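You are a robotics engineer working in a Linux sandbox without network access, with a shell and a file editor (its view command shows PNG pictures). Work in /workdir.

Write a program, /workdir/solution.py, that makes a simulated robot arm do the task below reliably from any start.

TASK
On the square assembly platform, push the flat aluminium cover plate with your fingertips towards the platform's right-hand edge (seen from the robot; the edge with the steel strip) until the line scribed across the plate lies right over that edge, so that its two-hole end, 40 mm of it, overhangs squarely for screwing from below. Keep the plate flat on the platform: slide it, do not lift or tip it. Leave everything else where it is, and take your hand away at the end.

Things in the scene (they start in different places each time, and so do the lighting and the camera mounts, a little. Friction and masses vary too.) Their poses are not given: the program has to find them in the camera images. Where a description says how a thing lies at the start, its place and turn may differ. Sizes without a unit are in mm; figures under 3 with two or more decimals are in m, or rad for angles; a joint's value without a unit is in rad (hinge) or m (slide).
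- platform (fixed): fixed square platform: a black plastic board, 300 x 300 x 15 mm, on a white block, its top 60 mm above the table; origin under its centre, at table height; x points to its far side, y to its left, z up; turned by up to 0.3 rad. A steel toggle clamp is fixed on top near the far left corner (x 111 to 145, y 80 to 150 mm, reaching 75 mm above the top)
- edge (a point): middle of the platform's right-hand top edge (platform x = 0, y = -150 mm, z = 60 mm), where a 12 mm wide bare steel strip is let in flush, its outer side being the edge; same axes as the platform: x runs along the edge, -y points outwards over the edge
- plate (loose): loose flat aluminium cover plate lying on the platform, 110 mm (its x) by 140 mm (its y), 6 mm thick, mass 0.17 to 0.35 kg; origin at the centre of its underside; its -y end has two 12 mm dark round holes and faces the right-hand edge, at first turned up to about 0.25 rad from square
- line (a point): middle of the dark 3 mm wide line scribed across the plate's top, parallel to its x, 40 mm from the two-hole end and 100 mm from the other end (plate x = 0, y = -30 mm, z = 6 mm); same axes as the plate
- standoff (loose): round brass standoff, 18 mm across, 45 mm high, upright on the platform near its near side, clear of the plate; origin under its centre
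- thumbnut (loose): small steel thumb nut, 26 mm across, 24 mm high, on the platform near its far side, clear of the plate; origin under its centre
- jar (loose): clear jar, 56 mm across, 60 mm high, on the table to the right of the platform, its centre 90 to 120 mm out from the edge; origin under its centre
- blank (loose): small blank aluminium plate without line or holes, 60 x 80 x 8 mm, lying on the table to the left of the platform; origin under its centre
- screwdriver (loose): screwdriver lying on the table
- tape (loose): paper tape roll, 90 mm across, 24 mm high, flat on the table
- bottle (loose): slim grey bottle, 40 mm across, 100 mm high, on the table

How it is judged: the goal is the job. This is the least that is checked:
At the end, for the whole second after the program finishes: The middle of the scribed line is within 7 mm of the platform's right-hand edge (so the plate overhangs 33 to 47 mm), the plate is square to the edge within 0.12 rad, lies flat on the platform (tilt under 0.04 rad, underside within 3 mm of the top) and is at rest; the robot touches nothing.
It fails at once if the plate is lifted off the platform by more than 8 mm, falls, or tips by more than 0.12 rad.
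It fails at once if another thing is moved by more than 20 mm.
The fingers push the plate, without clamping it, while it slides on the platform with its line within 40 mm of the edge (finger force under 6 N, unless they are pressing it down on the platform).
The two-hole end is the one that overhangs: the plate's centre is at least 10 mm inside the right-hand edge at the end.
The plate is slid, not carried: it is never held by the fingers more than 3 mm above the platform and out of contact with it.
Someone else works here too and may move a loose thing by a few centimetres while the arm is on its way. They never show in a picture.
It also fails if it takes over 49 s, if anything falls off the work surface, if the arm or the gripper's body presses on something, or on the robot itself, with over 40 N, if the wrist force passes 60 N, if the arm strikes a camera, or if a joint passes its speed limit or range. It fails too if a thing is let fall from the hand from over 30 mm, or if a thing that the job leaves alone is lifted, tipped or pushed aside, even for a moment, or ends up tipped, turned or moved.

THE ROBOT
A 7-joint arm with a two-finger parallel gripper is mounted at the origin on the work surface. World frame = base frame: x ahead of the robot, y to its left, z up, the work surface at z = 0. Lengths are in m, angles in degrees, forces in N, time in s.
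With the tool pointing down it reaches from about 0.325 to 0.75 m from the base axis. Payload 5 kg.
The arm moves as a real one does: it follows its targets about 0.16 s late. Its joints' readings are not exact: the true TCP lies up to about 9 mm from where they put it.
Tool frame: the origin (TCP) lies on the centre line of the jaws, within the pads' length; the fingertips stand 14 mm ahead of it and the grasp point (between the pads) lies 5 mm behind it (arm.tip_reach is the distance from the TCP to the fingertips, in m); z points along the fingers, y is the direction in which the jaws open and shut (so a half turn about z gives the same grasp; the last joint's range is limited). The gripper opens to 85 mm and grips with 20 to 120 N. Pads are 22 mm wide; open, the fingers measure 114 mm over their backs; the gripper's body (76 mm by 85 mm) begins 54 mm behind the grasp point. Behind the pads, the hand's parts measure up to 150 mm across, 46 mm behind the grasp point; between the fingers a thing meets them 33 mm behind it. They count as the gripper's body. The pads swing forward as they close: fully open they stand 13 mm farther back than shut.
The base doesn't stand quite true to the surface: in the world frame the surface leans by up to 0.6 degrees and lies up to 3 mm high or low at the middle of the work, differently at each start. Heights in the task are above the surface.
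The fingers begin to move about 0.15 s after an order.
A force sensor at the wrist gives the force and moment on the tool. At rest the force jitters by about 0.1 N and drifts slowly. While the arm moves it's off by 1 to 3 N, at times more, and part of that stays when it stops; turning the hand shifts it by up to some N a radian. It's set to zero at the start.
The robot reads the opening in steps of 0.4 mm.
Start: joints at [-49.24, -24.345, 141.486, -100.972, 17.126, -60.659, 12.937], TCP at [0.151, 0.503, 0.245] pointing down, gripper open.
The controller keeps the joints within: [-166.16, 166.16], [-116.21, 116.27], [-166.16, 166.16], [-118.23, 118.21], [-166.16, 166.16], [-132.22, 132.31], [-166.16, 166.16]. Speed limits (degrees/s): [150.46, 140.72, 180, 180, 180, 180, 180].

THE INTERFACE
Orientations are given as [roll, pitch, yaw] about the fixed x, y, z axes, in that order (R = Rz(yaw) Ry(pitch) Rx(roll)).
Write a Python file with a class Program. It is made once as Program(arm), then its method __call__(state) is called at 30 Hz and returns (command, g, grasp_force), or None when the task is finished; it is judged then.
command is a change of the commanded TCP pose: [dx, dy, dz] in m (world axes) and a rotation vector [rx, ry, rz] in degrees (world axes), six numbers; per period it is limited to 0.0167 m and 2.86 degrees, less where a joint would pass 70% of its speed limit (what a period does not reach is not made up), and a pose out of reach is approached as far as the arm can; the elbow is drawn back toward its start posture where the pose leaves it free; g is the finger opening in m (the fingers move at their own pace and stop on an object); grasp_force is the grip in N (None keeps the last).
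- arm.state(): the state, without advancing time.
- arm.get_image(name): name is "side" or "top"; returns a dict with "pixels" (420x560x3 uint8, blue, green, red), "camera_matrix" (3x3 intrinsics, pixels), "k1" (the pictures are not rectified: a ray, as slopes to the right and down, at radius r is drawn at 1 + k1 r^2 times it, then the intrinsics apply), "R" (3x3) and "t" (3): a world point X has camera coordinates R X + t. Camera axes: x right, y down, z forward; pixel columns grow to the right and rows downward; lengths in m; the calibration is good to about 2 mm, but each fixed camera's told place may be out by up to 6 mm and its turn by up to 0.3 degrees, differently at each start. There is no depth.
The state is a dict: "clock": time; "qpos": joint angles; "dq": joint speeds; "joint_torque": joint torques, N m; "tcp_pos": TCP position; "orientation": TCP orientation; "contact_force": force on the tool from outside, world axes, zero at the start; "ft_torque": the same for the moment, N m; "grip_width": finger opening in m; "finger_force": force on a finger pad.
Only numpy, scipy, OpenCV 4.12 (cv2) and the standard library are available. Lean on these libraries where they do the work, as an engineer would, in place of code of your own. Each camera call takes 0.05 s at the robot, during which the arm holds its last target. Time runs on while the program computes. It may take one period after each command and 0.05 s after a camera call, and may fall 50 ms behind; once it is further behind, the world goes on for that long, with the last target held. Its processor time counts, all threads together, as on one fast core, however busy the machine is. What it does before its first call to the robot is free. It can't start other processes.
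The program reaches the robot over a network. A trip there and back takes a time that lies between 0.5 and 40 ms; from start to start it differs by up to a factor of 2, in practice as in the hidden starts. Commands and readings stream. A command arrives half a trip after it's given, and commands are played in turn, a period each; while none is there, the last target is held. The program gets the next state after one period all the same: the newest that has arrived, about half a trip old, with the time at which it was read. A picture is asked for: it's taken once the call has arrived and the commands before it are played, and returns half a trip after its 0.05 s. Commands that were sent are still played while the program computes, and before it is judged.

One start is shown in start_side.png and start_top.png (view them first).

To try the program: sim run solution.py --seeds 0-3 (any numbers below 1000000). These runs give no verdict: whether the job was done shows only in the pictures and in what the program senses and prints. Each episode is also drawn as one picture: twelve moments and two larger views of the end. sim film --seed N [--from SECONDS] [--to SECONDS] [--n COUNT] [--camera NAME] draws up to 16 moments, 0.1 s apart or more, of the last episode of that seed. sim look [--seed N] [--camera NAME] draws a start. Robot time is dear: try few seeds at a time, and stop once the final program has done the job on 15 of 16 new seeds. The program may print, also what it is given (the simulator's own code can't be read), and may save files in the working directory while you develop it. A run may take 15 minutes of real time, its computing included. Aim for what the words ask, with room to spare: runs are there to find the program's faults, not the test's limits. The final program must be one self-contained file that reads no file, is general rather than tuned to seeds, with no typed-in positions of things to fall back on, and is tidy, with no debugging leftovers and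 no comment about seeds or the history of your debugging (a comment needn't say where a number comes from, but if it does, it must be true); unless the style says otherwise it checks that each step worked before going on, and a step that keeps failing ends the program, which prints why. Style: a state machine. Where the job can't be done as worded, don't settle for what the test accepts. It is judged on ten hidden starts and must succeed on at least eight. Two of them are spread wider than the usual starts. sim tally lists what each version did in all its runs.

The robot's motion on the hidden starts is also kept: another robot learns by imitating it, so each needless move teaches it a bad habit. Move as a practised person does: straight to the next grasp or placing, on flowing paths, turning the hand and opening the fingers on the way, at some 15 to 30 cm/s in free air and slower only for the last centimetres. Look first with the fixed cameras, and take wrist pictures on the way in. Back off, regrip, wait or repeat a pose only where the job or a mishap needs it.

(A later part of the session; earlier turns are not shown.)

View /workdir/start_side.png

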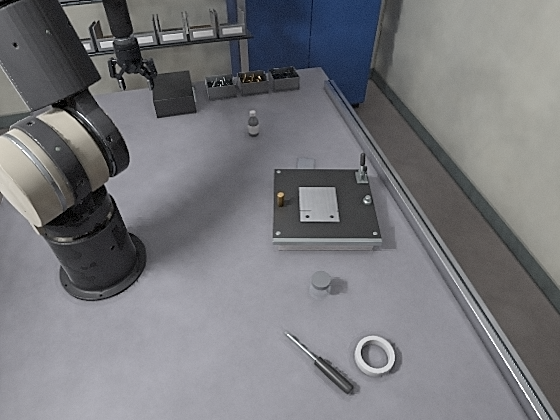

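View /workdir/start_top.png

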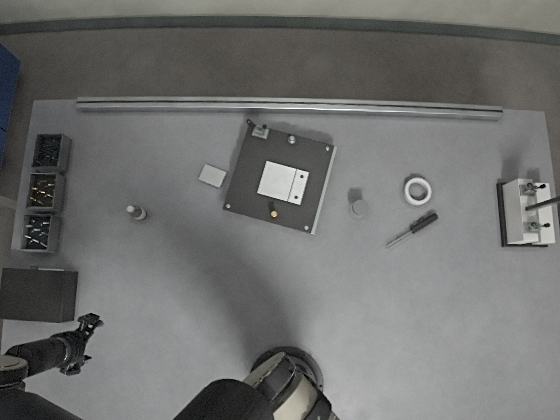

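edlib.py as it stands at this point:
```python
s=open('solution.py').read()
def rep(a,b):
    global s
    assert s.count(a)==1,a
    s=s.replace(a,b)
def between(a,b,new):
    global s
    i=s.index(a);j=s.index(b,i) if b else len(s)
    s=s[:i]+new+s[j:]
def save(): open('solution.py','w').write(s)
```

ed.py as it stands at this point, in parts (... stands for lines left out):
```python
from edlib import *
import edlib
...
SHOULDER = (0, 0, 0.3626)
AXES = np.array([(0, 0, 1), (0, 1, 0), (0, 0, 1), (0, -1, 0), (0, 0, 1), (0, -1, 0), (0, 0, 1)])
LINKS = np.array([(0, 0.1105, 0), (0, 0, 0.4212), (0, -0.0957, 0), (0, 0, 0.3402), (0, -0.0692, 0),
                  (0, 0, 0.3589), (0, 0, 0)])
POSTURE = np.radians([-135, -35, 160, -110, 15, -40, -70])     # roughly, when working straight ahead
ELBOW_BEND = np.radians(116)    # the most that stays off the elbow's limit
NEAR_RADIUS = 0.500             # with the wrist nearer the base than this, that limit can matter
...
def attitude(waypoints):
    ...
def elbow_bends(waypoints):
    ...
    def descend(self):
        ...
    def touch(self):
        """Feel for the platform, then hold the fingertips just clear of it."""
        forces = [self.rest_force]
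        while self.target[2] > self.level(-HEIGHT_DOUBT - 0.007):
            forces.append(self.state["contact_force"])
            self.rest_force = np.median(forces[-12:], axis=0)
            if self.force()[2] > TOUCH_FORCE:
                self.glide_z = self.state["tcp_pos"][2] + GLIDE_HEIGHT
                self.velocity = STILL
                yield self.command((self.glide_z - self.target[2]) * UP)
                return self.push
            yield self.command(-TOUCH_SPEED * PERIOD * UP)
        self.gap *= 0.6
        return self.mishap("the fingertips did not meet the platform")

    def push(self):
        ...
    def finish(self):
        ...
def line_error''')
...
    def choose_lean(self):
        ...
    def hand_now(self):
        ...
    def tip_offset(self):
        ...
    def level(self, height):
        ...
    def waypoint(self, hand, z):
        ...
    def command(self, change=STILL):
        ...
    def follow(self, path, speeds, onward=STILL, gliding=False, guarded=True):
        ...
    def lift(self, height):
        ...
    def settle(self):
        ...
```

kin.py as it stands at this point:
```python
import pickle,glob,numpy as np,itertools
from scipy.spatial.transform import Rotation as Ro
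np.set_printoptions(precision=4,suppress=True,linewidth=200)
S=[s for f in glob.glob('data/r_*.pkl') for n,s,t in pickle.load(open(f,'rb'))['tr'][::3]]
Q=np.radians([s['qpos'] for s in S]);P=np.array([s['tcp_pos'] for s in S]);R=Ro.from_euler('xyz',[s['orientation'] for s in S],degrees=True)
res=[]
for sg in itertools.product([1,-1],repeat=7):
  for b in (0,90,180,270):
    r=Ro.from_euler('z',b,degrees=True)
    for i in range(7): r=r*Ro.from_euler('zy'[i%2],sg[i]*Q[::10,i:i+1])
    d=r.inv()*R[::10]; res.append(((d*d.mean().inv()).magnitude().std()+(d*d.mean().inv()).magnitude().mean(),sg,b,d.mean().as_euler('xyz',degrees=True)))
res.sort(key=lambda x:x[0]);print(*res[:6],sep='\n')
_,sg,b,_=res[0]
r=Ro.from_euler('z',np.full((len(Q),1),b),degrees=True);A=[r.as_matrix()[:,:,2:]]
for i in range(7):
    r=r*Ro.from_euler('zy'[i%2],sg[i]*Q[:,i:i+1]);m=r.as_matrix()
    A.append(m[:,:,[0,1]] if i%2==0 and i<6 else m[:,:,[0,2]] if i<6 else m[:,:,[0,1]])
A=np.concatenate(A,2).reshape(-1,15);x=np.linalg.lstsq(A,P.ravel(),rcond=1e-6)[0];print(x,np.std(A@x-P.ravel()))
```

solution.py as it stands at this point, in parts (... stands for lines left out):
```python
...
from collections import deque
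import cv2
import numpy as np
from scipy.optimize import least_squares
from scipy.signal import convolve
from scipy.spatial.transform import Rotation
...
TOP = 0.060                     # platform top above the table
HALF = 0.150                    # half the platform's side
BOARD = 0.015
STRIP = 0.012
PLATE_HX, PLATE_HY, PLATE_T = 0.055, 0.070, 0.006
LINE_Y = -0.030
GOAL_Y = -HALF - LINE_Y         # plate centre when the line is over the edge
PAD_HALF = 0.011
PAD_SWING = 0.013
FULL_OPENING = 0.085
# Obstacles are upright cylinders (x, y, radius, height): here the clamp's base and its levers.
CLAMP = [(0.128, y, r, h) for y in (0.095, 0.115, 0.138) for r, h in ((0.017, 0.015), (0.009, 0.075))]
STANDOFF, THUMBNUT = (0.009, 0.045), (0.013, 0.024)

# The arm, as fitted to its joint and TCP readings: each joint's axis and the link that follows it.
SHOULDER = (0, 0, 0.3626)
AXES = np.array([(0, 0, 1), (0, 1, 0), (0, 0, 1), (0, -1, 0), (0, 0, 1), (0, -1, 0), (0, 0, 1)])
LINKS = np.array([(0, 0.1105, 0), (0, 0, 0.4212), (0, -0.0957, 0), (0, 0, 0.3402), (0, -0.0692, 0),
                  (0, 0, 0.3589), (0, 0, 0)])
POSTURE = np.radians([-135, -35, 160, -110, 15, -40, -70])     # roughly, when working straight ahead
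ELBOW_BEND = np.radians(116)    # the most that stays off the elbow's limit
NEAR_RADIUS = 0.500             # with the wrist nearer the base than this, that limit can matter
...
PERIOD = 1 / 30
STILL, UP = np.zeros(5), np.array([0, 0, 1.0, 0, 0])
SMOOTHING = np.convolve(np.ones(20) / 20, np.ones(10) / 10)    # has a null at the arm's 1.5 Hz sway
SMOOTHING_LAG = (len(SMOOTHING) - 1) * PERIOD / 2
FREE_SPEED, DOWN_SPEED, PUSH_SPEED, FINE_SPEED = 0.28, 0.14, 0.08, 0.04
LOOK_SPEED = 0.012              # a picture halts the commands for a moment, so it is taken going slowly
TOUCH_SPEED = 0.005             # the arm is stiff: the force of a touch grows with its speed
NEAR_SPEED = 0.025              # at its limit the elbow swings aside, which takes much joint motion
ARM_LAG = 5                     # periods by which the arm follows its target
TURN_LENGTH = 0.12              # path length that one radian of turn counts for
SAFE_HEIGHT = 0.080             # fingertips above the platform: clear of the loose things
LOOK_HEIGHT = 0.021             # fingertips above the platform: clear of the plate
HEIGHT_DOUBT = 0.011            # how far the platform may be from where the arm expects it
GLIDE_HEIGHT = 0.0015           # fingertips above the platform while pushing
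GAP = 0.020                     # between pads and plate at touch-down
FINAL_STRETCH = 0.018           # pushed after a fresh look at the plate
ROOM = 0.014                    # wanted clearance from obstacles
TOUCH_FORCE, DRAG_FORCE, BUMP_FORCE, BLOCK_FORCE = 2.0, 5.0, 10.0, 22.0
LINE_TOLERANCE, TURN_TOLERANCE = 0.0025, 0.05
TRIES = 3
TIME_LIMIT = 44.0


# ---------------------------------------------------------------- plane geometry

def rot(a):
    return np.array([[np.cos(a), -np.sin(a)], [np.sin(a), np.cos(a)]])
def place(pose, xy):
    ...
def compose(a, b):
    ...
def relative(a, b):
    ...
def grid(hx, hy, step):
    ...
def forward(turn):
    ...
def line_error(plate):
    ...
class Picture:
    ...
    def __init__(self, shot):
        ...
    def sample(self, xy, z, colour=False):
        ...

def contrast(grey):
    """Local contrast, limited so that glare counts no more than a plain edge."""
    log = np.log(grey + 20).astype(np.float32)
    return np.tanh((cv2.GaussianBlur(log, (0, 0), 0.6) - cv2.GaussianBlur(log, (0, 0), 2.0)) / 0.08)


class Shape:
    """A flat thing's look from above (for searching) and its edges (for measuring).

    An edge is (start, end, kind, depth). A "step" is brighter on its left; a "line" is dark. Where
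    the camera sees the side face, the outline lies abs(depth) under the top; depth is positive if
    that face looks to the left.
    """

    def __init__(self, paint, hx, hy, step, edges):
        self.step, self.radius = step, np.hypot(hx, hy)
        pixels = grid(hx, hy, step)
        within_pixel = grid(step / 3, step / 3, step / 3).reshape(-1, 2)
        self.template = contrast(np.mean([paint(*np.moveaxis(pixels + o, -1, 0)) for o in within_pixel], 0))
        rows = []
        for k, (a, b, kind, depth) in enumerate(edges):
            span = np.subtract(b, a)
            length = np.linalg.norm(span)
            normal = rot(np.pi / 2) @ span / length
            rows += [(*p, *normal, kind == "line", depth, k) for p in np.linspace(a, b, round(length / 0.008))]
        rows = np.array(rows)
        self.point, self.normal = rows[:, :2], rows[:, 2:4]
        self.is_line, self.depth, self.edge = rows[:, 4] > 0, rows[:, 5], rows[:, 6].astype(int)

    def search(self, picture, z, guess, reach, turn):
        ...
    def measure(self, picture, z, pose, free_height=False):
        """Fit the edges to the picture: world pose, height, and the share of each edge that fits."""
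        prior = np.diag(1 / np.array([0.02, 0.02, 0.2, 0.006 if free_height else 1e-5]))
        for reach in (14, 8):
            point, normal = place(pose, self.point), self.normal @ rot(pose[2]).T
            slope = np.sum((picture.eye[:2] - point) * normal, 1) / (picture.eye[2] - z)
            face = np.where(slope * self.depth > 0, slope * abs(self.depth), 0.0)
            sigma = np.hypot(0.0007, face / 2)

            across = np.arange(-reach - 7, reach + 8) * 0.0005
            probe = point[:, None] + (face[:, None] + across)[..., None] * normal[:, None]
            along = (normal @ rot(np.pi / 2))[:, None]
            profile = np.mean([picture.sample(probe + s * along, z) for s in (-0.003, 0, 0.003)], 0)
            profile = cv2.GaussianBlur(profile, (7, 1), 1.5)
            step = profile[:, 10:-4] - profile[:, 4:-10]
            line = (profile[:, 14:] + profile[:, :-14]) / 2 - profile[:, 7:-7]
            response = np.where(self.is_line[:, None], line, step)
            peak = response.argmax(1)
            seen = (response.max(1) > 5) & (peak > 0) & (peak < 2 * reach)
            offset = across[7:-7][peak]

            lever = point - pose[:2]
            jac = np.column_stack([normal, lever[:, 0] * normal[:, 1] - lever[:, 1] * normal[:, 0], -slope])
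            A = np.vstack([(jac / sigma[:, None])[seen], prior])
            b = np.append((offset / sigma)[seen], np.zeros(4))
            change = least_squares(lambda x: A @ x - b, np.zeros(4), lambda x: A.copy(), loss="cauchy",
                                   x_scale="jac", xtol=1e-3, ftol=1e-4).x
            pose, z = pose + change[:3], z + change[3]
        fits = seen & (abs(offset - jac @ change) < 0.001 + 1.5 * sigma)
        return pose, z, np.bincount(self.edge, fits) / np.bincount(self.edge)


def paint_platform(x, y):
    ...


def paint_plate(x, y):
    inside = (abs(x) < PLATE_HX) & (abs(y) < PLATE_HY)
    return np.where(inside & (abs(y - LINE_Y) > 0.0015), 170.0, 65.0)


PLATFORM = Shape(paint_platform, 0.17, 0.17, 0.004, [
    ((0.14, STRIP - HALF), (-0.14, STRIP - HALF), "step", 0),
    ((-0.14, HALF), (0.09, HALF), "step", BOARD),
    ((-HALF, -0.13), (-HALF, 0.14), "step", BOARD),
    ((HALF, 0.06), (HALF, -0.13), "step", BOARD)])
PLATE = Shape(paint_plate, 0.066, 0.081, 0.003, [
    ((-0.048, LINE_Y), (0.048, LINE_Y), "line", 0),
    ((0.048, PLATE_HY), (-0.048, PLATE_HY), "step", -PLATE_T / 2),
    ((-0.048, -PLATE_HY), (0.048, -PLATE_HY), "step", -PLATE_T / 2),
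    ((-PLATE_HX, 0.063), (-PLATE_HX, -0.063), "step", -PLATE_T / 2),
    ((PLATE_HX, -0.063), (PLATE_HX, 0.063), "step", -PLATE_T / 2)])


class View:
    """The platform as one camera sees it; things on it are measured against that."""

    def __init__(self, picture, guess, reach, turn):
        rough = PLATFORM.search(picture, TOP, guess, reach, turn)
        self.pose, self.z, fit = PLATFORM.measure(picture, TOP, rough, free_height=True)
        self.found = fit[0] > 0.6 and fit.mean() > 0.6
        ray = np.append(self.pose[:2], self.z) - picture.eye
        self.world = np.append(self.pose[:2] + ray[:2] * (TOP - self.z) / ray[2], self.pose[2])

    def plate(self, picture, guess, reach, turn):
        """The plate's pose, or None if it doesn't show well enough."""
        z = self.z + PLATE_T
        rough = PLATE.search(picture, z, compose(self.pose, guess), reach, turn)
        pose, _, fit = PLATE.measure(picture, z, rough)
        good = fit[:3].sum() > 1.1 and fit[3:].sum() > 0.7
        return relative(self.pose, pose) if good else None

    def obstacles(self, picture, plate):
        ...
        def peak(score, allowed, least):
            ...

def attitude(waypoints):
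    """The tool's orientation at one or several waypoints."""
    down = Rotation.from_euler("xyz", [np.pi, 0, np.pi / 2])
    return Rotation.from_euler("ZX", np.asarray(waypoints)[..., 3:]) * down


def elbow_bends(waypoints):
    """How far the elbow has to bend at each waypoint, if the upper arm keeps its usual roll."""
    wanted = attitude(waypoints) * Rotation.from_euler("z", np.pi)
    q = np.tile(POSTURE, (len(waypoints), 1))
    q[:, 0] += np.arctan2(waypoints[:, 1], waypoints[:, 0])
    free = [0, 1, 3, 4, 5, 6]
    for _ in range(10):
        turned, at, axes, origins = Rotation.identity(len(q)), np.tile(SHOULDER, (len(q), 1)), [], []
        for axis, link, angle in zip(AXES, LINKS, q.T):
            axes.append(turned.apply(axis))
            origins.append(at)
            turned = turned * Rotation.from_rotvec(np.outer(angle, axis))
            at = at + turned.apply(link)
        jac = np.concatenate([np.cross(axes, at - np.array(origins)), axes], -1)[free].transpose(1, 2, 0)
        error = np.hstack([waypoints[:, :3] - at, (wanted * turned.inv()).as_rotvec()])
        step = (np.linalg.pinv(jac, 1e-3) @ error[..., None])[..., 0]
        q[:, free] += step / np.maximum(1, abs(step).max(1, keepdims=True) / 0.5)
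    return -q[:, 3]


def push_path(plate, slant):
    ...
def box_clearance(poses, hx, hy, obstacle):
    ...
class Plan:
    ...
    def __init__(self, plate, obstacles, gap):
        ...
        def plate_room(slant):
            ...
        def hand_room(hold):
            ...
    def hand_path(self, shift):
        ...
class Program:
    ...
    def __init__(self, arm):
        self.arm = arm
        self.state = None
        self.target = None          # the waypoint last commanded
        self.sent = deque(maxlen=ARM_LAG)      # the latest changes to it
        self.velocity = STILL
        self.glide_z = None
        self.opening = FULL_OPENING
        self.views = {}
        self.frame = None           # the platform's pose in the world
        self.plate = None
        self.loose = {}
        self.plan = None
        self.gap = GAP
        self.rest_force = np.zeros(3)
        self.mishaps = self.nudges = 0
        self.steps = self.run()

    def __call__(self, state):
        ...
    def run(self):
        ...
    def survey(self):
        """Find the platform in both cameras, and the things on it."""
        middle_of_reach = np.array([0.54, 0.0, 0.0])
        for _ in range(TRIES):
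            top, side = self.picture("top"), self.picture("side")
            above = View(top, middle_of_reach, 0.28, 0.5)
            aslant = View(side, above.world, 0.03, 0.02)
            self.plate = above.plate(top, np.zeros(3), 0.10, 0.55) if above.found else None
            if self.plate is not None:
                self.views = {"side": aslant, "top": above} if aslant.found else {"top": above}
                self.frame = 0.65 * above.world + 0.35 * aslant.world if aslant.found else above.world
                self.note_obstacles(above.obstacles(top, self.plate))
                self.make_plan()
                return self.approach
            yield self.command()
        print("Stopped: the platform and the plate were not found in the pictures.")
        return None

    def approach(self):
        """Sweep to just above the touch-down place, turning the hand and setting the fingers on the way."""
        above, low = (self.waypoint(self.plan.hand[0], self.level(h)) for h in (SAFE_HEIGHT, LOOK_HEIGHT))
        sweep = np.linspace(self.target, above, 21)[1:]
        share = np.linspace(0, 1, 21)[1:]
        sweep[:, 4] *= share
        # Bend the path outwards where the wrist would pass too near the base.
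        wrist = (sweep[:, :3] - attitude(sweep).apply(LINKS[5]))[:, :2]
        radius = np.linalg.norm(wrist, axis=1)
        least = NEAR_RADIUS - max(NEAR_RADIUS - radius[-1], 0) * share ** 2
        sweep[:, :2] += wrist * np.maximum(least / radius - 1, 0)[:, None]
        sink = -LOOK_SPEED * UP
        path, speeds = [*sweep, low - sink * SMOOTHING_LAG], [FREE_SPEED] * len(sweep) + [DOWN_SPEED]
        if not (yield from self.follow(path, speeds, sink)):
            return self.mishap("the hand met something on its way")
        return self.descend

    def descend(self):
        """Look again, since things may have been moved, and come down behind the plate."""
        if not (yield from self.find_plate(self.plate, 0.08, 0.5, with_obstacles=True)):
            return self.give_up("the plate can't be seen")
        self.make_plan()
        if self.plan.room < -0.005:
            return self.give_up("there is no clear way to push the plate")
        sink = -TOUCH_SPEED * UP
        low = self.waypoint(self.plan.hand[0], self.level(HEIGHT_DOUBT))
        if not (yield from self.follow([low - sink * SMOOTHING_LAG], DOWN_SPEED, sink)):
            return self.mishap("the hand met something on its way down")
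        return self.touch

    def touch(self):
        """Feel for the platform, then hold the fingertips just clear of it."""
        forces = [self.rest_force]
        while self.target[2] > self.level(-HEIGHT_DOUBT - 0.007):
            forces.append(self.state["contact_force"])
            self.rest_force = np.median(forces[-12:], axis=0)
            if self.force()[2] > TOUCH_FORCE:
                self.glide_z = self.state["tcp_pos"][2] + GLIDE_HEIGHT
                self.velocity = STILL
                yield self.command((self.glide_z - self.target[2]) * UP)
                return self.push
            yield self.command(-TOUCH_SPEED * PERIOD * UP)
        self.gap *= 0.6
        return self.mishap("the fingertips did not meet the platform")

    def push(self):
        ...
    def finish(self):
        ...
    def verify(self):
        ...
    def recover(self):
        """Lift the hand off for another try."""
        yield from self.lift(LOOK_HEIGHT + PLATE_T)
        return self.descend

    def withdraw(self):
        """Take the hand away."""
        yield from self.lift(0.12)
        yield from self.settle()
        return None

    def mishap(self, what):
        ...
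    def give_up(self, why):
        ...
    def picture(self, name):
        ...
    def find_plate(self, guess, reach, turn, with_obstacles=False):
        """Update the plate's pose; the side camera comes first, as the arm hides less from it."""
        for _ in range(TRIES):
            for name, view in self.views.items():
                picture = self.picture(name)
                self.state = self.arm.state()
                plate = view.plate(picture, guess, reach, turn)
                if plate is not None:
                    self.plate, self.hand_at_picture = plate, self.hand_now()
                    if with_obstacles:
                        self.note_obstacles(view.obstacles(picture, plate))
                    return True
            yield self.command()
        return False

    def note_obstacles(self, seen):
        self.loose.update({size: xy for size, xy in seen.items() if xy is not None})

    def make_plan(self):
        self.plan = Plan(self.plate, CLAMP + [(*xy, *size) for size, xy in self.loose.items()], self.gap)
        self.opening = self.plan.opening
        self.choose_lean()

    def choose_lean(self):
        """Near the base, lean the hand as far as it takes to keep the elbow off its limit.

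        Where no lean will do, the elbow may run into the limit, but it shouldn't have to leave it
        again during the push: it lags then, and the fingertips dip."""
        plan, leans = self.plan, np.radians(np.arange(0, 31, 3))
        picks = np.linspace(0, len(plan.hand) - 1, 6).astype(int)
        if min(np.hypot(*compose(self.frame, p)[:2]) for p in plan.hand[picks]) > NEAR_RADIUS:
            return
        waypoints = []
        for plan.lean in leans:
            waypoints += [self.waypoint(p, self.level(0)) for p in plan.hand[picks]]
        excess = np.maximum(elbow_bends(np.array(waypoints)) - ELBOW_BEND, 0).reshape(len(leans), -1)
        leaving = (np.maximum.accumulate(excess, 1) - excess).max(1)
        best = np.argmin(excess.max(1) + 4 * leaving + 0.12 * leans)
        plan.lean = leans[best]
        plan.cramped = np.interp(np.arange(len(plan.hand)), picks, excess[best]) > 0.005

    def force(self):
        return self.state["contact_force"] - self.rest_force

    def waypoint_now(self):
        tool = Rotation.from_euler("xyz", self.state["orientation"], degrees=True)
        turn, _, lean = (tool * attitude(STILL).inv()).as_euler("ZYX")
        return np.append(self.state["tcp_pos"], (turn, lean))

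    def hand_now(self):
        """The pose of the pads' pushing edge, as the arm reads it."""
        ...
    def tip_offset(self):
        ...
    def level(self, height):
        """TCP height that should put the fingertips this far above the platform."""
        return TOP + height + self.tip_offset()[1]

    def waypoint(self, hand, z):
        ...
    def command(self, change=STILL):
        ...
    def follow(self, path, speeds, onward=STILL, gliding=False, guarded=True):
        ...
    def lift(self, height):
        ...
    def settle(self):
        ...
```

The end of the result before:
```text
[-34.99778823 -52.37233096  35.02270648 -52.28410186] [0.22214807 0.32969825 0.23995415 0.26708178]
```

```bash
cd /workdir; cat > ed.py <<'E'
from edlib import *
rep("# Motion.\n","# Motion.\n")
rep("GOAL_Y = ","HOLE_X, HOLE_Y = 0.035, -0.052  # as measured in pictures\nHOLE_RADIUS = 0.006\nGOAL_Y = ")
between('    An edge is (start','    """\n\n    def __init__(self, paint','''    An edge is (start, end, kind, depth). A STEP is brighter on its left, a LINE is thin and dark, and
    a HOLE crosses the middle of a dark spot. Where the camera sees the side face, the outline lies
    abs(depth) under the top; depth is positive if that face looks to the left.
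''')
rep("class Shape:","STEP, LINE, HOLE = range(3)\n\n\nclass Shape:")
rep('''            rows += [(*p, *normal, kind == "line", depth, k) for p in np.linspace(a, b, round(length / 0.008))]''',
'''            rows += [(*p, *normal, kind, depth, k) for p in np.linspace(a, b, max(round(length / 0.008), 6))]''')
rep("self.is_line, self.depth, self.edge = rows[:, 4] > 0, rows","self.kind, self.depth, self.edge = rows[:, 4].astype(int), rows")
between("            across = np.arange(-reach","            lever =",'''            pad = 16
            across = np.arange(-reach - pad, reach + pad + 1) * 0.0005
            probe = point[:, None] + (face[:, None] + across)[..., None] * normal[:, None]
            along = (normal @ rot(np.pi / 2))[:, None]
            profile = np.mean([picture.sample(probe + s * along, z) for s in (-0.003, 0, 0.003)], 0)
            profile = cv2.GaussianBlur(profile, (7, 1), 1.5)
            at = {k: profile[:, pad + k:pad + k + 2 * reach + 1] for k in range(-pad, pad + 1)}
            response = np.choose(self.kind[:, None], [
                at[3] - at[-3],
                (at[7] + at[-7]) / 2 - at[0],
                (at[pad] + at[-pad]) / 2 - (at[-6] + at[0] + at[6]) / 3])
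            peak = response.argmax(1)
            seen = (response.max(1) > 5) & (peak > 0) & (peak < 2 * reach)
            offset = across[pad + peak]

''')
rep("    return np.where(inside & (abs(y - LINE_Y) > 0.0015), 170.0, 65.0)","    marked = (abs(y - LINE_Y) < 0.0015) | (np.hypot(abs(x) - HOLE_X, y - HOLE_Y) < HOLE_RADIUS)\n    return np.where(inside & ~marked, 170.0, 65.0)")
between("PLATFORM = Shape","class View",'''PLATFORM = Shape(paint_platform, 0.17, 0.17, 0.004, [
    ((0.14, STRIP - HALF), (-0.14, STRIP - HALF), STEP, 0),
    ((-0.14, HALF), (0.09, HALF), STEP, BOARD),
    ((-HALF, -0.13), (-HALF, 0.14), STEP, BOARD),
    ((HALF, 0.06), (HALF, -0.13), STEP, BOARD)])
# The plate's five edges that run along its x come first, then the four along its y.
PLATE = Shape(paint_plate, 0.066, 0.081, 0.003, [
    ((-0.048, LINE_Y), (0.048, LINE_Y), LINE, 0),
    ((0.048, PLATE_HY), (-0.048, PLATE_HY), STEP, -PLATE_T / 2),
    ((-0.048, -PLATE_HY), (0.048, -PLATE_HY), STEP, -PLATE_T / 2),
    *[((x - 0.001, HOLE_Y), (x + 0.001, HOLE_Y), HOLE, 0) for x in (-HOLE_X, HOLE_X)],
    ((-PLATE_HX, 0.063), (-PLATE_HX, -0.063), STEP, -PLATE_T / 2),
    ((PLATE_HX, -0.063), (PLATE_HX, 0.063), STEP, -PLATE_T / 2),
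    *[((x, HOLE_Y - 0.001), (x, HOLE_Y + 0.001), HOLE, 0) for x in (-HOLE_X, HOLE_X)]])


''')
rep("good = fit[:3].sum() > 1.1 and fit[3:].sum() > 0.7","good = fit[:5].sum() > 2.2 and fit[5:].sum() > 1.8")
rep("                    if with_obstacles:","                    if with_obstacles and name == \"side\":")
rep('''                yield self.command((self.glide_z - self.target[2]) * UP)
''','''                yield self.command((self.glide_z - self.target[2]) * UP)
                for _ in range(3 * ARM_LAG):
                    yield self.command()
                    if self.force()[2] < TOUCH_FORCE:
                        break
''')
rep("(0.65 - ","(0.55 - ")
save()
E
python3 ed.py; cat > ev.py <<'E'
from solution import *
import pickle,glob,sys
np.set_printoptions(precision=1,suppress=True,linewidth=220)
m=PLATE.measure
def mm(*a,**k):
    global fit
    r=m(*a,**k);fit=r[2];return r
PLATE.measure=mm
U=np.array([1e3,1e3,57.3])
for f in sorted(glob.glob('data/r_*.pkl')):
    L=pickle.load(open(f,'rb'));P=L['pics'];V={}
    top,side=Picture(P[0][3]),Picture(P[1][3])
    V['top']=View(top,np.array([.54,0,0]),.28,.5);V['side']=View(side,V['top'].world,.03,.02)
    p0=V['top'].plate(top,np.zeros(3),.1,.55);o=''
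    for st,n,c,sh in P[1:]:
        g=p0 if st in('survey','descend','push') else np.array([p0[0],-.11,0])
        p=V[n].plate(Picture(sh),g,.08,.4)
        o+=' %s%s %s(%.1f %.1f)'%(st[0],n[0],None if p is None else (p-(g if g is p0 else [0,-.12,0]))*U,fit[:5].sum(),fit[5:].sum()) if st not in('finish','push') else ''
    print(f[7:-4],(V['top'].world-V['side'].world)*U,o)
E
python3 ev.py
```

```text
445_182 [ 1.7 -6.5 -0.1]  ss [-0.2  0.5 -0.3](4.8 4.0) ds [-0.1  0.5 -0.5](4.6 4.0) vs [-3.6  1.1 -0.4](4.8 3.7)
462_131 [-7.7 -1.3 -0.2]  ss [-0.2  0.5  0.2](5.0 4.0) ds [-0.1  0.5  0.2](5.0 4.0) vs [-24.1  -0.6   0.9](4.7 3.8)
470_83 [-0.3  2.2 -0.6]  ss [ 0.6  0.5 -0.5](5.0 4.0) ds [ 0.6  0.5 -0.4](5.0 3.8) vs [-1.  -0.3 -0.2](4.9 3.9)
476_132 [ 0.9 -9.5 -0.2]  ss [ 0.2 -0.1  0.2](4.8 3.9) ds [ 0.6 -0.2 -0.4](4.7 3.9) ds [ 0.7 -0.2 -0.2](4.5 3.9) vs [12.3 -0.8 -0.2](4.8 3.8)
497_-21 [2.  7.  0.2]  ss [-0.8  0.6  0.1](5.0 4.0) ds [-0.9  0.5 -0. ](4.8 4.0) ds [-0.9  0.5 -0. ](4.9 4.0) ds [-0.9  0.5 -0. ](4.9 4.0) vs [-2.1  0.  -0.9](4.7 3.9)
497_-65 [11.9 -0.3  0.1]  ss [0.5 0.5 0.3](5.0 4.0) ds [0.5 0.4 0.1](5.0 4.0) vs [14.7  0.   0.1](5.0 3.9)
523_12 [-3.8  6.1 -0.1]  ss [0.  0.7 0. ](5.0 4.0) ds [0.  0.8 0.1](5.0 4.0) vs [-12.9  -0.1  -0.1](5.0 3.9)
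541_-5 [9.8 1.2 0.5]  ss [1.4 0.3 0.5](4.9 3.8) ds [1.3 0.4 0.6](4.9 4.0) vs [-25.8  -0.5   0.1](5.0 3.8)
548_10 [-3.6 15.8  0.4]  ss [1.4 0.5 0.2](5.0 4.0) ds [1.4 0.5 0.1](5.0 4.0) vs [-11.4  10.   -0.4](5.0 4.0) vs [-11.5   9.7  -0.4](5.0 4.0) vs [-11.5   9.8  -0.4](5.0 4.0) vs [-11.5   9.8  -0.4](5.0 4.0)
575_90 [ 2.7 -4.3  0. ]  ss [-0.2  0.5  1. ](3.7 3.6) ds [0.7 0.7 0.4](4.7 4.0) vs [-7.1 -0.5  0.2](4.8 3.6)
595_39 [-1.2  2.5 -0.4]  ss [-2.4  0.9  0.1](4.8 3.6) ds [-2.4  0.9 -0.1](4.8 3.5) vs [-27.7  -0.5  -0.7](5.0 3.9)
604_200 [4.4 7.7 0.1]  ss [1.3 0.6 0.2](5.0 4.0) ds [1.3 0.4 0.2](5.0 3.9) vs [ 7.6 -0.7 -0.1](5.0 3.8)
624_68 [  1.5 -11.6   0.1]  ss [1.  0.2 0.1](5.0 4.0) ds [1.2 0.2 0. ](5.0 4.0) vs [0.1 0.1 0.2](4.8 4.0)
642_197 [ 0.7  2.6 -0.1]  ss [-0.2 -0.2  0.1](3.0 3.6) ds [-0.3 -0.7 -0. ](3.0 3.3) dt [ 0.1 -0.1  0.2](5.0 4.0) vs [-9.9 -0.6  0. ](4.2 3.7)
651_28 [ 6.1 -3.9 -0.8]  ss [-1.4  1.   0.9](4.9 3.4) ds [-1.4  1.   1. ](4.9 3.4) vs [-11.3  -0.8  -0.1](5.0 3.9)
655_70 [-0.6  8.8 -0.4]  ss [-0.9  0.6 -0.5](5.0 4.0) ds [-0.9  0.7 -0.6](5.0 4.0) vs [ 5.2 -0.3 -0.4](5.0 3.9)
659_-24 [-5.5 -6.2  0.5]  ss [-0.4  0.   0. ](4.8 4.0) ds [-0.3 -0.  -0.1](4.7 4.0) vs [10.5 -0.9 -0.2](4.9 3.9)
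661_131 [-3.8 -5.6 -0.3]  ss [-0.1 -0.2  0.5](5.0 4.0) ds [ 0.  -0.2  0.5](5.0 4.0) vs [ 4.9 -0.8 -0.3](5.0 3.7)
666_100 [ 8.8 -0.4  0. ]  ss [ 0.9  0.3 -0.4](4.5 3.5) ds [ 0.9  0.2 -0.2](4.4 3.7) vs [11.9  0.5 -0.7](4.2 3.2)
```

```bash
cd /workdir; cat > ed.py <<'E'
from edlib import *
between("        middle_of_reach =","    def approach",'''        for _ in range(TRIES):
            pictures = {name: self.picture(name) for name in CAMERA_TRUST}
            self.views, self.plate, search = {}, None, (WORK_AREA, 0.28, 0.5)
            for name, picture in pictures.items():
                view = View(picture, *search)
                if not view.found:
                    continue
                self.views[name], search = view, (view.world, 0.03, 0.02)
                if self.plate is None:
                    self.plate = view.plate(picture, np.zeros(3), 0.10, 0.55)
                    if self.plate is not None:
                        self.note_obstacles(view.obstacles(picture, self.plate))
            if self.plate is not None:
                self.frame = np.average([view.world for view in self.views.values()], axis=0,
                                        weights=[CAMERA_TRUST[name] for name in self.views])
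                self.make_plan()
                return self.approach
            yield self.command()
        print("Stopped: the platform and the plate were not found in the pictures.")
        return None

''')
rep("for name, view in self.views.items():\n                picture = self.picture(name)","for name, view in reversed(self.views.items()):\n                picture = self.picture(name)")
rep("# The arm, as fitted",'''CAMERA_TRUST = {"top": 0.65, "side": 0.35}      # for the platform's place in the world
WORK_AREA = np.array([0.54, 0.0, 0.0])          # middle of the arm's reach, where the search is centred

# The arm, as fitted''')
rep("STANDOFF, THUMBNUT = (0.009, 0.045), (0.013, 0.024)\n\n","STANDOFF, THUMBNUT = (0.009, 0.045), (0.013, 0.024)     # radius, height\n")
rep("\n\n# Motion.\n","\nFAR_RADIUS = 0.760              # with the wrist farther out than this, the arm is nearly stretched\n\n# Motion.\n")
rep("HEIGHT_DOUBT = 0.011","HEIGHT_DOUBT = 0.010")
rep("= 2.0, 5.0, 10.0, 22.0","= 3.0, 5.0, 10.0, 22.0")
rep("TIME_LIMIT = 44.0","TIME_LIMIT = 41.0")
rep("forces = [self.rest_force]","forces = []")
rep("        self.gap = GAP\n","        self.gap = GAP\n        self.top = TOP              # the platform's height as the arm expects to read it\n")
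rep("return TOP + height + self.tip_offset()[1]","return self.top + height + self.tip_offset()[1]")
rep('''            return self.mishap("the hand met something on its way down")''','''            self.top += HEIGHT_DOUBT / 2
            return self.mishap("the hand met something on its way down")''')
rep("        self.gap *= 0.6\n","        self.gap *= 0.6\n        self.top -= HEIGHT_DOUBT / 2\n")
rep('''        yield from self.lift(LOOK_HEIGHT + PLATE_T)
        return self.descend''','''        yield from self.lift(LOOK_HEIGHT + PLATE_T)
        return self.approach if self.target[2] > self.level(SAFE_HEIGHT) else self.descend''')
rep("        yield from self.lift(0.12)\n        yield from self.settle()\n","        yield from self.lift(PARK_HEIGHT)\n")
rep("LOOK_HEIGHT = 0.021 ","PARK_HEIGHT = 0.120\nLOOK_HEIGHT = 0.021 ")
rep('''        wrist = (sweep[:, :3] - attitude(sweep).apply(LINKS[5]))[:, :2]
''','''        wrist = wrist_places(sweep)
''')
rep("def elbow_bends",'''def wrist_places(waypoints):
    return (waypoints[:, :3] - attitude(waypoints).apply(LINKS[5]))[:, :2]


def elbow_bends''')
between("    def choose_lean","    def force(self)",'''    def choose_lean(self):
        """Lean the hand, if need be, to keep the elbow from stretching or from folding to its limit.

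        Where no lean will do, the elbow may run into that limit, but it shouldn't have to leave it
        again during the push: it lags then, and the fingertips dip."""
        plan, leans = self.plan, np.radians(np.arange(0, 31, 3))
        picks = np.linspace(0, len(plan.hand) - 1, 6).astype(int)
        waypoints = []
        for lean in leans:
            plan.lean = lean
            waypoints += [self.waypoint(p, self.level(0)) for p in plan.hand[picks]]
        waypoints = np.array(waypoints)
        radius = np.linalg.norm(wrist_places(waypoints), axis=1).reshape(len(leans), -1)
        if radius[0].min() > NEAR_RADIUS:
            plan.lean = leans[np.argmin(np.maximum(radius.max(1), FAR_RADIUS) + 0.03 * leans)]
            return
        excess = np.maximum(elbow_bends(waypoints) - ELBOW_BEND, 0).reshape(len(leans), -1)
        leaving = (np.maximum.accumulate(excess, 1) - excess).max(1)
        best = np.argmin(excess.max(1) + 4 * leaving + 0.12 * leans)
        plan.lean = leans[best]
        plan.cramped = np.interp(np.arange(len(plan.hand)), picks, excess[best]) > 0.005

''')
save()
E
python3 ed.py
mk(){ cat solution.py hook.txt - > $1; }
mk f1.py <<'E'
_P=Program
class Program(_P):
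    first=True
    def make_plan(s):
        if s.first: s.plate=s.plate+(0.025,-0.035,0.15); s.first=False
        super().make_plan()
E
mk f2.py <<'E'
_P=Program
class Program(_P):
    def choose_lean(s): s.plan.lean=np.radians(30)
E
mk f3.py <<'E'
_P=Program
class Program(_P):
    def make_plan(s):
        s.loose={STANDOFF:place(s.plate,(-.070,.09)),THUMBNUT:np.array([s.plate[0]+.068,-.12])}
        super().make_plan()
E
mk f4.py <<'E'
_P=Program
class Program(_P):
    def force(s):
        f=super().force()
        return f+(0,0,4) if s.cur=='touch' and s.mishaps==0 and s.glide_z is None else f
E
sim run f1.py --seeds 21|grep -v drawn;sim run f2.py --seeds 20|grep -v drawn;sim run f3.py --seeds 22|grep -v drawn;sim run f4.py --seeds 23|grep -v drawn; cat solution.py hook.txt > dbg.py; sim run dbg.py --seeds 11|grep -v drawn
```

```text
seed 21: ran (13.91 s)
  peaks (forces smoothed over 0.04 s; joint_speed as a share of its limit): {'wrist_N': 22.5, 'joint_speed': 0.29}
  printed:
     plan [ 28.1 -20.8  -2.5] [array([-124.,   28.]), array([132.,  40.])] slant 0 open 0.052 lean 0 cramped 0 room 23 gap 20
     descend t=3.38 plate [  2.9  14.7 -11.5] held [ 9.5 58.8  9.1] side
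     plan [  2.9  14.7 -11.5] [array([-124.,   26.]), array([128.,  26.])] slant 0 open 0.06 lean 0 cramped 0 room 22 gap 20
     push t=7.00 plate [  2.8  14.7 -11.4] held [ 0.8 89.5 -0.2] side
     finish t=9.72 plate [  -8.  -100.3   -0.2] held [ 1.5 70.4  0.2] side
     verify t=11.04 plate [  -7.3 -120.3   -0.4] held [ 0.6 71.1  0.5] side
    Done: the line is -0.3 mm inside the edge, -0.007 rad from square.
     touch dz -0.2 zrange -0.3..0.4 rise 0.0 Fz 1.4 ff 0.5 j4 -115 r_500_90
1 run
seed 20: ran (13.24 s)
  peaks (forces smoothed over 0.04 s; joint_speed as a share of its limit): {'wrist_N': 9.2, 'joint_speed': 0.49}
  printed:
     plan [ -6.8 -44.7  14.1] [array([-128.,   -8.]), array([124., -52.])] slant 0 open 0.06 lean 30 cramped 0 room 36 gap 20
     descend t=3.48 plate [ -6.2 -44.2  13.7] held [-1.3 90.1  0.5] side
     plan [ -6.2 -44.2  13.7] [array([-130.,  -12.]), array([122., -56.])] slant 0 open 0.06 lean 30 cramped 0 room 40 gap 20
     push t=7.24 plate [ -6.1 -44.1  13.7] held [ 0.6 89.9 -0.2] side
     finish t=9.29 plate [  -2.3 -109.5   -0.6] held [ 0.5 80.8  0.5] side
     verify t=10.38 plate [  -1.5 -119.9   -0.6] held [-1.1 81.2  1.1] side
    Done: the line is +0.1 mm inside the edge, -0.011 rad from square.
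     touch dz -2.0 zrange -0.2..1.2 rise 0.9 Fz 9.6 ff 3.6 j4 -107 r_470_83
1 run
seed 22: ran (14.71 s)
  peaks (forces smoothed over 0.04 s; joint_speed as a share of its limit): {'wrist_N': 8.97, 'joint_speed': 0.32}
  printed:
     plan [-3.6 14.4  9.7] [array([-88.,  91.]), array([  64., -120.])] slant -0.24 open 0.044 lean 15 cramped 0 room 5 gap 20
     descend t=3.78 plate [-3.3 15.2  9.8] held [13.9 89.6  0. ] side
     plan [-3.3 15.2  9.8] [array([-88.,  92.]), array([  65., -120.])] slant -0.24 open 0.044 lean 15 cramped 0 room 6 gap 20
     push t=7.83 plate [-3.3 15.2  9.7] held [14.4 89.8 -0. ] side
     finish t=10.52 plate [ -21.7 -102.2   -0.4] held [12.7 72.5  0.4] side
     verify t=11.81 plate [ -25.8 -120.5    0. ] held [12.5 73.1  0.4] side
    Done: the line is -0.5 mm inside the edge, +0.000 rad from square.
     touch dz -3.5 zrange -0.1..0.4 rise 0.0 Fz 3.3 ff 1.2 j4 -115 r_451_-93
1 run
seed 23: ran (18.89 s)
  peaks (forces smoothed over 0.04 s; joint_speed as a share of its limit): {'wrist_N': 14.75, 'joint_speed': 0.29}
  printed:
     plan [ 3.2  6.2 -8.1] [array([-128.,   -4.]), array([128., -82.])] slant 0 open 0.06 lean 0 cramped 0 room 28 gap 20
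     descend t=3.45 plate [ 2.3  6.5 -7.6] held [ 1.4 90.9 -0.4] side
     plan [ 2.3  6.5 -7.6] [array([-128.,   -6.]), array([126., -88.])] slant 0 open 0.06 lean 0 cramped 0 room 30 gap 20
     push t=4.53 plate [ 2.5  6.5 -7.8] held [-0.3 89.6  0.1] side
     finish t=7.22 plate [ 1.6  6.6 -7.2] held [ -0.2 -36.3   7.2] side
    Trying again: the plate did not follow the fingers.
     descend t=8.47 plate [ 3.1  6.4 -8. ] held [ -2.3 -28.6   8. ] side
     plan [ 3.1  6.4 -8. ] [array([-128.,   -6.]), array([126., -88.])] slant 0 open 0.06 lean 0 cramped 0 room 28 gap 28
     push t=12.19 plate [ 2.8  6.6 -7.8] held [ 1.1 97.6 -0.3] side
     finish t=14.84 plate [  -6.  -105.6    0.3] held [ 3.3 77.6 -0.2] side
     verify t=16.02 plate [  -4.7 -119.9   -0.7] held [ 1.2 77.9  0.4] side
    Done: the line is +0.1 mm inside the edge, -0.013 rad from square.
     touch dz 2.3 zrange -1.4..9.2 rise 0.0 Fz 0.8 ff 0.4 j4 -99 r_569_114
1 run
seed 11: ran (16.34 s)
  peaks (forces smoothed over 0.04 s; joint_speed as a share of its limit): {'wrist_N': 17.33, 'joint_speed': 0.28}
  printed:
     plan [-15.1  11.  -10.6] [array([-126.,   20.]), array([126.,  -4.])] slant 0 open 0.06 lean 0 cramped 24 room 30 gap 20
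     descend t=3.08 plate [-15.2  11.5 -10.4] held [ 0.1 90.4 -0.1] side
     plan [-15.2  11.5 -10.4] [array([-128.,   26.]), array([124., -12.])] slant 0 open 0.06 lean 0 cramped 24 room 32 gap 20
     push t=7.37 plate [-15.4  11.5 -10.5] held [ 0.4 89.5  0. ] side
     finish t=11.66 plate [ -23.4 -103.9   -1.1] held [ 0.2 75.3  1.2] side
     verify t=13.44 plate [ -23.6 -119.6    0.6] held [ 0.9 75.   0.7] side
    Done: the line is +0.4 mm inside the edge, +0.011 rad from square.
     touch dz -4.8 zrange -0.3..0.9 rise 0.9 Fz 9.1 ff 3.9 j4 -118 r_462_131
1 run
```

```bash
cd /workdir; cat > t4.py <<'E'
import solution as S,sys
from solution import *
class A: tip_reach=.014
rng=np.random.default_rng(1);R=[]
for i in range(400):
    p=Program(A());p.frame=np.array([rng.uniform(.42,.48),rng.uniform(-.12,.22),rng.uniform(-.3,.3)]);p.plate=np.array([rng.uniform(-.02,.02),rng.uniform(-.05,.02),rng.uniform(-.25,.25)]);p.make_plan()
    W=np.array([p.waypoint(h,p.level(0)) for h in p.plan.hand[::4]]);b=np.degrees(elbow_bends(W));e=np.maximum(b-117.5,0)
    R.append((*p.frame,np.degrees(p.plan.lean),b[0],b.max(),b[-1],(np.maximum.accumulate(e)-e).max()))
R=np.array(R);np.set_printoptions(precision=2,suppress=True)
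print('limit hit',(R[:,5]>117.5).mean(),'deep',(R[:,5]>126).mean(),'leaving',(R[:,7]>.5).mean(),'at start',(R[:,4]>117.5).mean())
print(R[np.argsort(-R[:,7])[:8]]);print(R[np.argsort(-R[:,5])[:8]])
E
OMP_NUM_THREADS=1 python3 t4.py
cat > t5.py <<'E'
from solution import *
import pickle,glob
rng=np.random.default_rng(0);U=np.array([1e3,1e3,57.3]);E=[];bad=0
for f in glob.glob('data/r_*.pkl'):
    P=pickle.load(open(f,'rb'))['pics'];last=[p for p in P if p[1]=='side'][-1]
    ref=None
    for gain,gam,noise in((1,1,0),(.45,1,3),(1.6,1,2),(1,.6,4),(1,1.6,4)):
        def pic(sh):
            im=255*(sh['pixels']/255.)**gam*gain+rng.normal(0,noise,sh['pixels'].shape[:2])[...,None]
            return Picture(dict(sh,pixels=np.clip(im,0,255).astype('uint8')))
        t,s,l=pic(P[0][3]),pic(P[1][3]),pic(last[3])
        a=View(t,WORK_AREA,.28,.5);b=View(s,a.world,.03,.02);p0=a.plate(t,np.zeros(3),.1,.55);p1=b.plate(l,np.array([0,-.11,0]),.1,.35)
        if not(a.found and b.found) or p0 is None or p1 is None: print(f,gain,gam,a.found,b.found,p0,p1);continue
        if ref is None: ref=(p0,p1)
        E.append(np.append(p0-ref[0],p1-ref[1])*np.tile(U,2))
print(len(E),abs(np.array(E)).max(0).round(1))
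E
OMP_NUM_THREADS=1 python3 t5.py
```

```text
limit hit 0.2325 deep 0.0275 leaving 0.0075 at start 0.12
[[  0.42   0.01   0.07  30.   119.52 119.52 110.34   2.02]
 [  0.42  -0.1   -0.17   0.   122.54 131.65 130.7    0.95]
 [  0.42   0.06  -0.02  12.   126.2  126.26 125.61   0.65]
 [  0.44   0.01  -0.2   18.   121.15 122.17 121.74   0.43]
 [  0.42   0.1    0.14   6.   122.48 128.55 128.13   0.42]
 [  0.45   0.08   0.02  12.   118.88 123.38 122.97   0.41]
 [  0.42  -0.05  -0.26   9.   121.31 126.79 126.46   0.32]
 [  0.43   0.    -0.13   9.   124.48 126.39 126.08   0.31]]
[[  0.42  -0.1   -0.17   0.   122.54 131.65 130.7    0.95]
 [  0.44   0.12  -0.28   0.   122.02 128.74 128.74   0.  ]
 [  0.42   0.1    0.14   6.   122.48 128.55 128.13   0.42]
 [  0.43   0.03  -0.02   3.   124.76 128.23 128.11   0.12]
 [  0.43   0.07  -0.04  12.   124.6  127.3  127.12   0.18]
 [  0.43   0.16  -0.23   0.   106.46 126.8  126.8    0.  ]
 [  0.42  -0.05  -0.26   9.   121.31 126.79 126.46   0.32]
 [  0.43  -0.01  -0.19   9.   122.35 126.71 126.53   0.17]]
data/r_497_-21.pkl 0.45 1 False True [ 0.0012921  -0.0400891  -0.07536744] [-0.00194023 -0.11987591 -0.01517202]
109 [34.5  0.8  0.2  1.4  1.   1. ]
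```

```bash
cd /workdir; cat > t6.py <<'E'
from solution import *
import pickle,glob
np.set_printoptions(precision=2,suppress=True)
rng=np.random.default_rng(0);F=[]
D=[(f,[p[3] for p in pickle.load(open(f,'rb'))['pics'][:2]]) for f in glob.glob('data/r_*.pkl')]+[(f,[pickle.load(open(f,'rb'))[k] for k in('top','side')]) for f in glob.glob('data/g*.pkl')]
for f,P in D:
  for sh,nm in zip(P,('top','side')):
    ref=None
    for gain,gam,noise in((1,1,0),(.45,1,3),(.45,1,3),(1.6,1,2),(1,.6,4),(1,1.6,4)):
        im=255*(sh['pixels']/255.)**gam*gain+rng.normal(0,noise,sh['pixels'].shape[:2])[...,None]
        p=Picture(dict(sh,pixels=np.clip(im,0,255).astype('uint8')))
        r=PLATFORM.search(p,TOP,*((WORK_AREA,.28,.5) if nm=='top' else (top,.03,.02)));pose,z,fit=PLATFORM.measure(p,TOP,r,True)
        if ref is None:
            ref=pose;F.append(fit)
            if nm=='top': top=pose
        if abs(pose-ref).max()>.006 or fit.min()<.3: print(f,nm,gain,gam,(pose-ref)*1e3,(r-ref)*1e3,fit)
print(np.min(F,0))
E
OMP_NUM_THREADS=1 python3 t6.py
```

```text
data/r_451_-93.pkl top 0.45 1 [ 0.23 -0.   -0.36] [-2.19  0.54  4.61] [1.   1.   0.15 1.  ]
data/r_451_-93.pkl top 0.45 1 [ 0.29 -0.07 -1.01] [1.8  0.92 4.61] [1.   1.   0.24 1.  ]
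data/r_655_70.pkl top 0.45 1 [ 2.38 -0.4   0.81] [ 3.86 -1.93  2.63] [1.   0.07 0.21 0.96]
data/r_655_70.pkl top 0.45 1 [ 0.96 -0.22  0.77] [ 3.86 -1.93  2.63] [1.   0.21 0.35 1.  ]
data/r_497_-21.pkl top 1 1 [0. 0. 0.] [ 1.38  0.94 -6.54] [1.   0.52 0.26 1.  ]
data/r_497_-21.pkl top 0.45 1 [ 0.2  -0.23  0.67] [ 1.38  0.94 -6.54] [1.   0.17 0.15 1.  ]
data/r_497_-21.pkl top 0.45 1 [ 0.82 -0.65  0.97] [ 1.38  0.94 -6.54] [1.   0.03 0.09 1.  ]
data/r_497_-21.pkl top 1.6 1 [-32.45   9.68   2.3 ] [-33.21  10.93  -6.54] [0.91 0.76 0.71 0.  ]
data/r_497_-21.pkl top 1 1.6 [-1.42  0.68  1.37] [ 1.38  0.94 -6.54] [1.   0.48 0.24 1.  ]
data/r_642_197.pkl top 0.45 1 [-0.66 -0.08  1.05] [-1.18 -0.17 11.7 ] [1.   0.34 0.24 1.  ]
data/r_445_182.pkl top 1 1 [0. 0. 0.] [1.49 1.32 5.82] [1.   0.97 0.26 1.  ]
data/r_445_182.pkl top 0.45 1 [ 0.31  0.   -1.27] [1.49 1.32 5.82] [1.   0.97 0.24 0.96]
data/r_445_182.pkl top 0.45 1 [ 0.15 -0.04  0.18] [1.49 1.32 5.82] [1.   1.   0.18 0.92]
data/r_445_182.pkl top 1 1.6 [ 0.1  -0.25 -0.82] [1.49 1.32 5.82] [1.   0.93 0.29 0.96]
data/r_500_90.pkl top 0.45 1 [ 1.03 -0.09 -0.56] [ 3.38 -1.55 -2.73] [1.   1.   0.21 1.  ]
data/r_500_90.pkl top 0.45 1 [ 0.63  0.09 -0.15] [ 3.38 -1.55 -2.73] [1.   1.   0.26 1.  ]
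data/r_651_28.pkl top 0.45 1 [ 0.28 -0.09 -0.4 ] [-0.52 -2.74 10.21] [1.   0.59 0.26 1.  ]
data/g6_1812.pkl top 1 1 [0. 0. 0.] [1.49 1.32 5.82] [1.   0.97 0.26 1.  ]
data/g6_1812.pkl top 0.45 1 [ 0.46 -0.01 -1.96] [1.49 1.32 5.82] [1.   0.97 0.15 0.92]
data/g6_1812.pkl top 0.45 1 [ 0.43  0.03 -1.21] [1.49 1.32 5.82] [1.   0.93 0.15 0.96]
data/g6_1812.pkl top 1 1.6 [ 0.02 -0.19 -0.36] [1.49 1.32 5.82] [1.   0.93 0.21 0.96]
data/g10_2299.pkl top 0.45 1 [ 0.74 -0.32  0.51] [-0.52 -2.74 10.21] [1.   0.55 0.29 1.  ]
[0.89 0.52 0.26 0.71]
```

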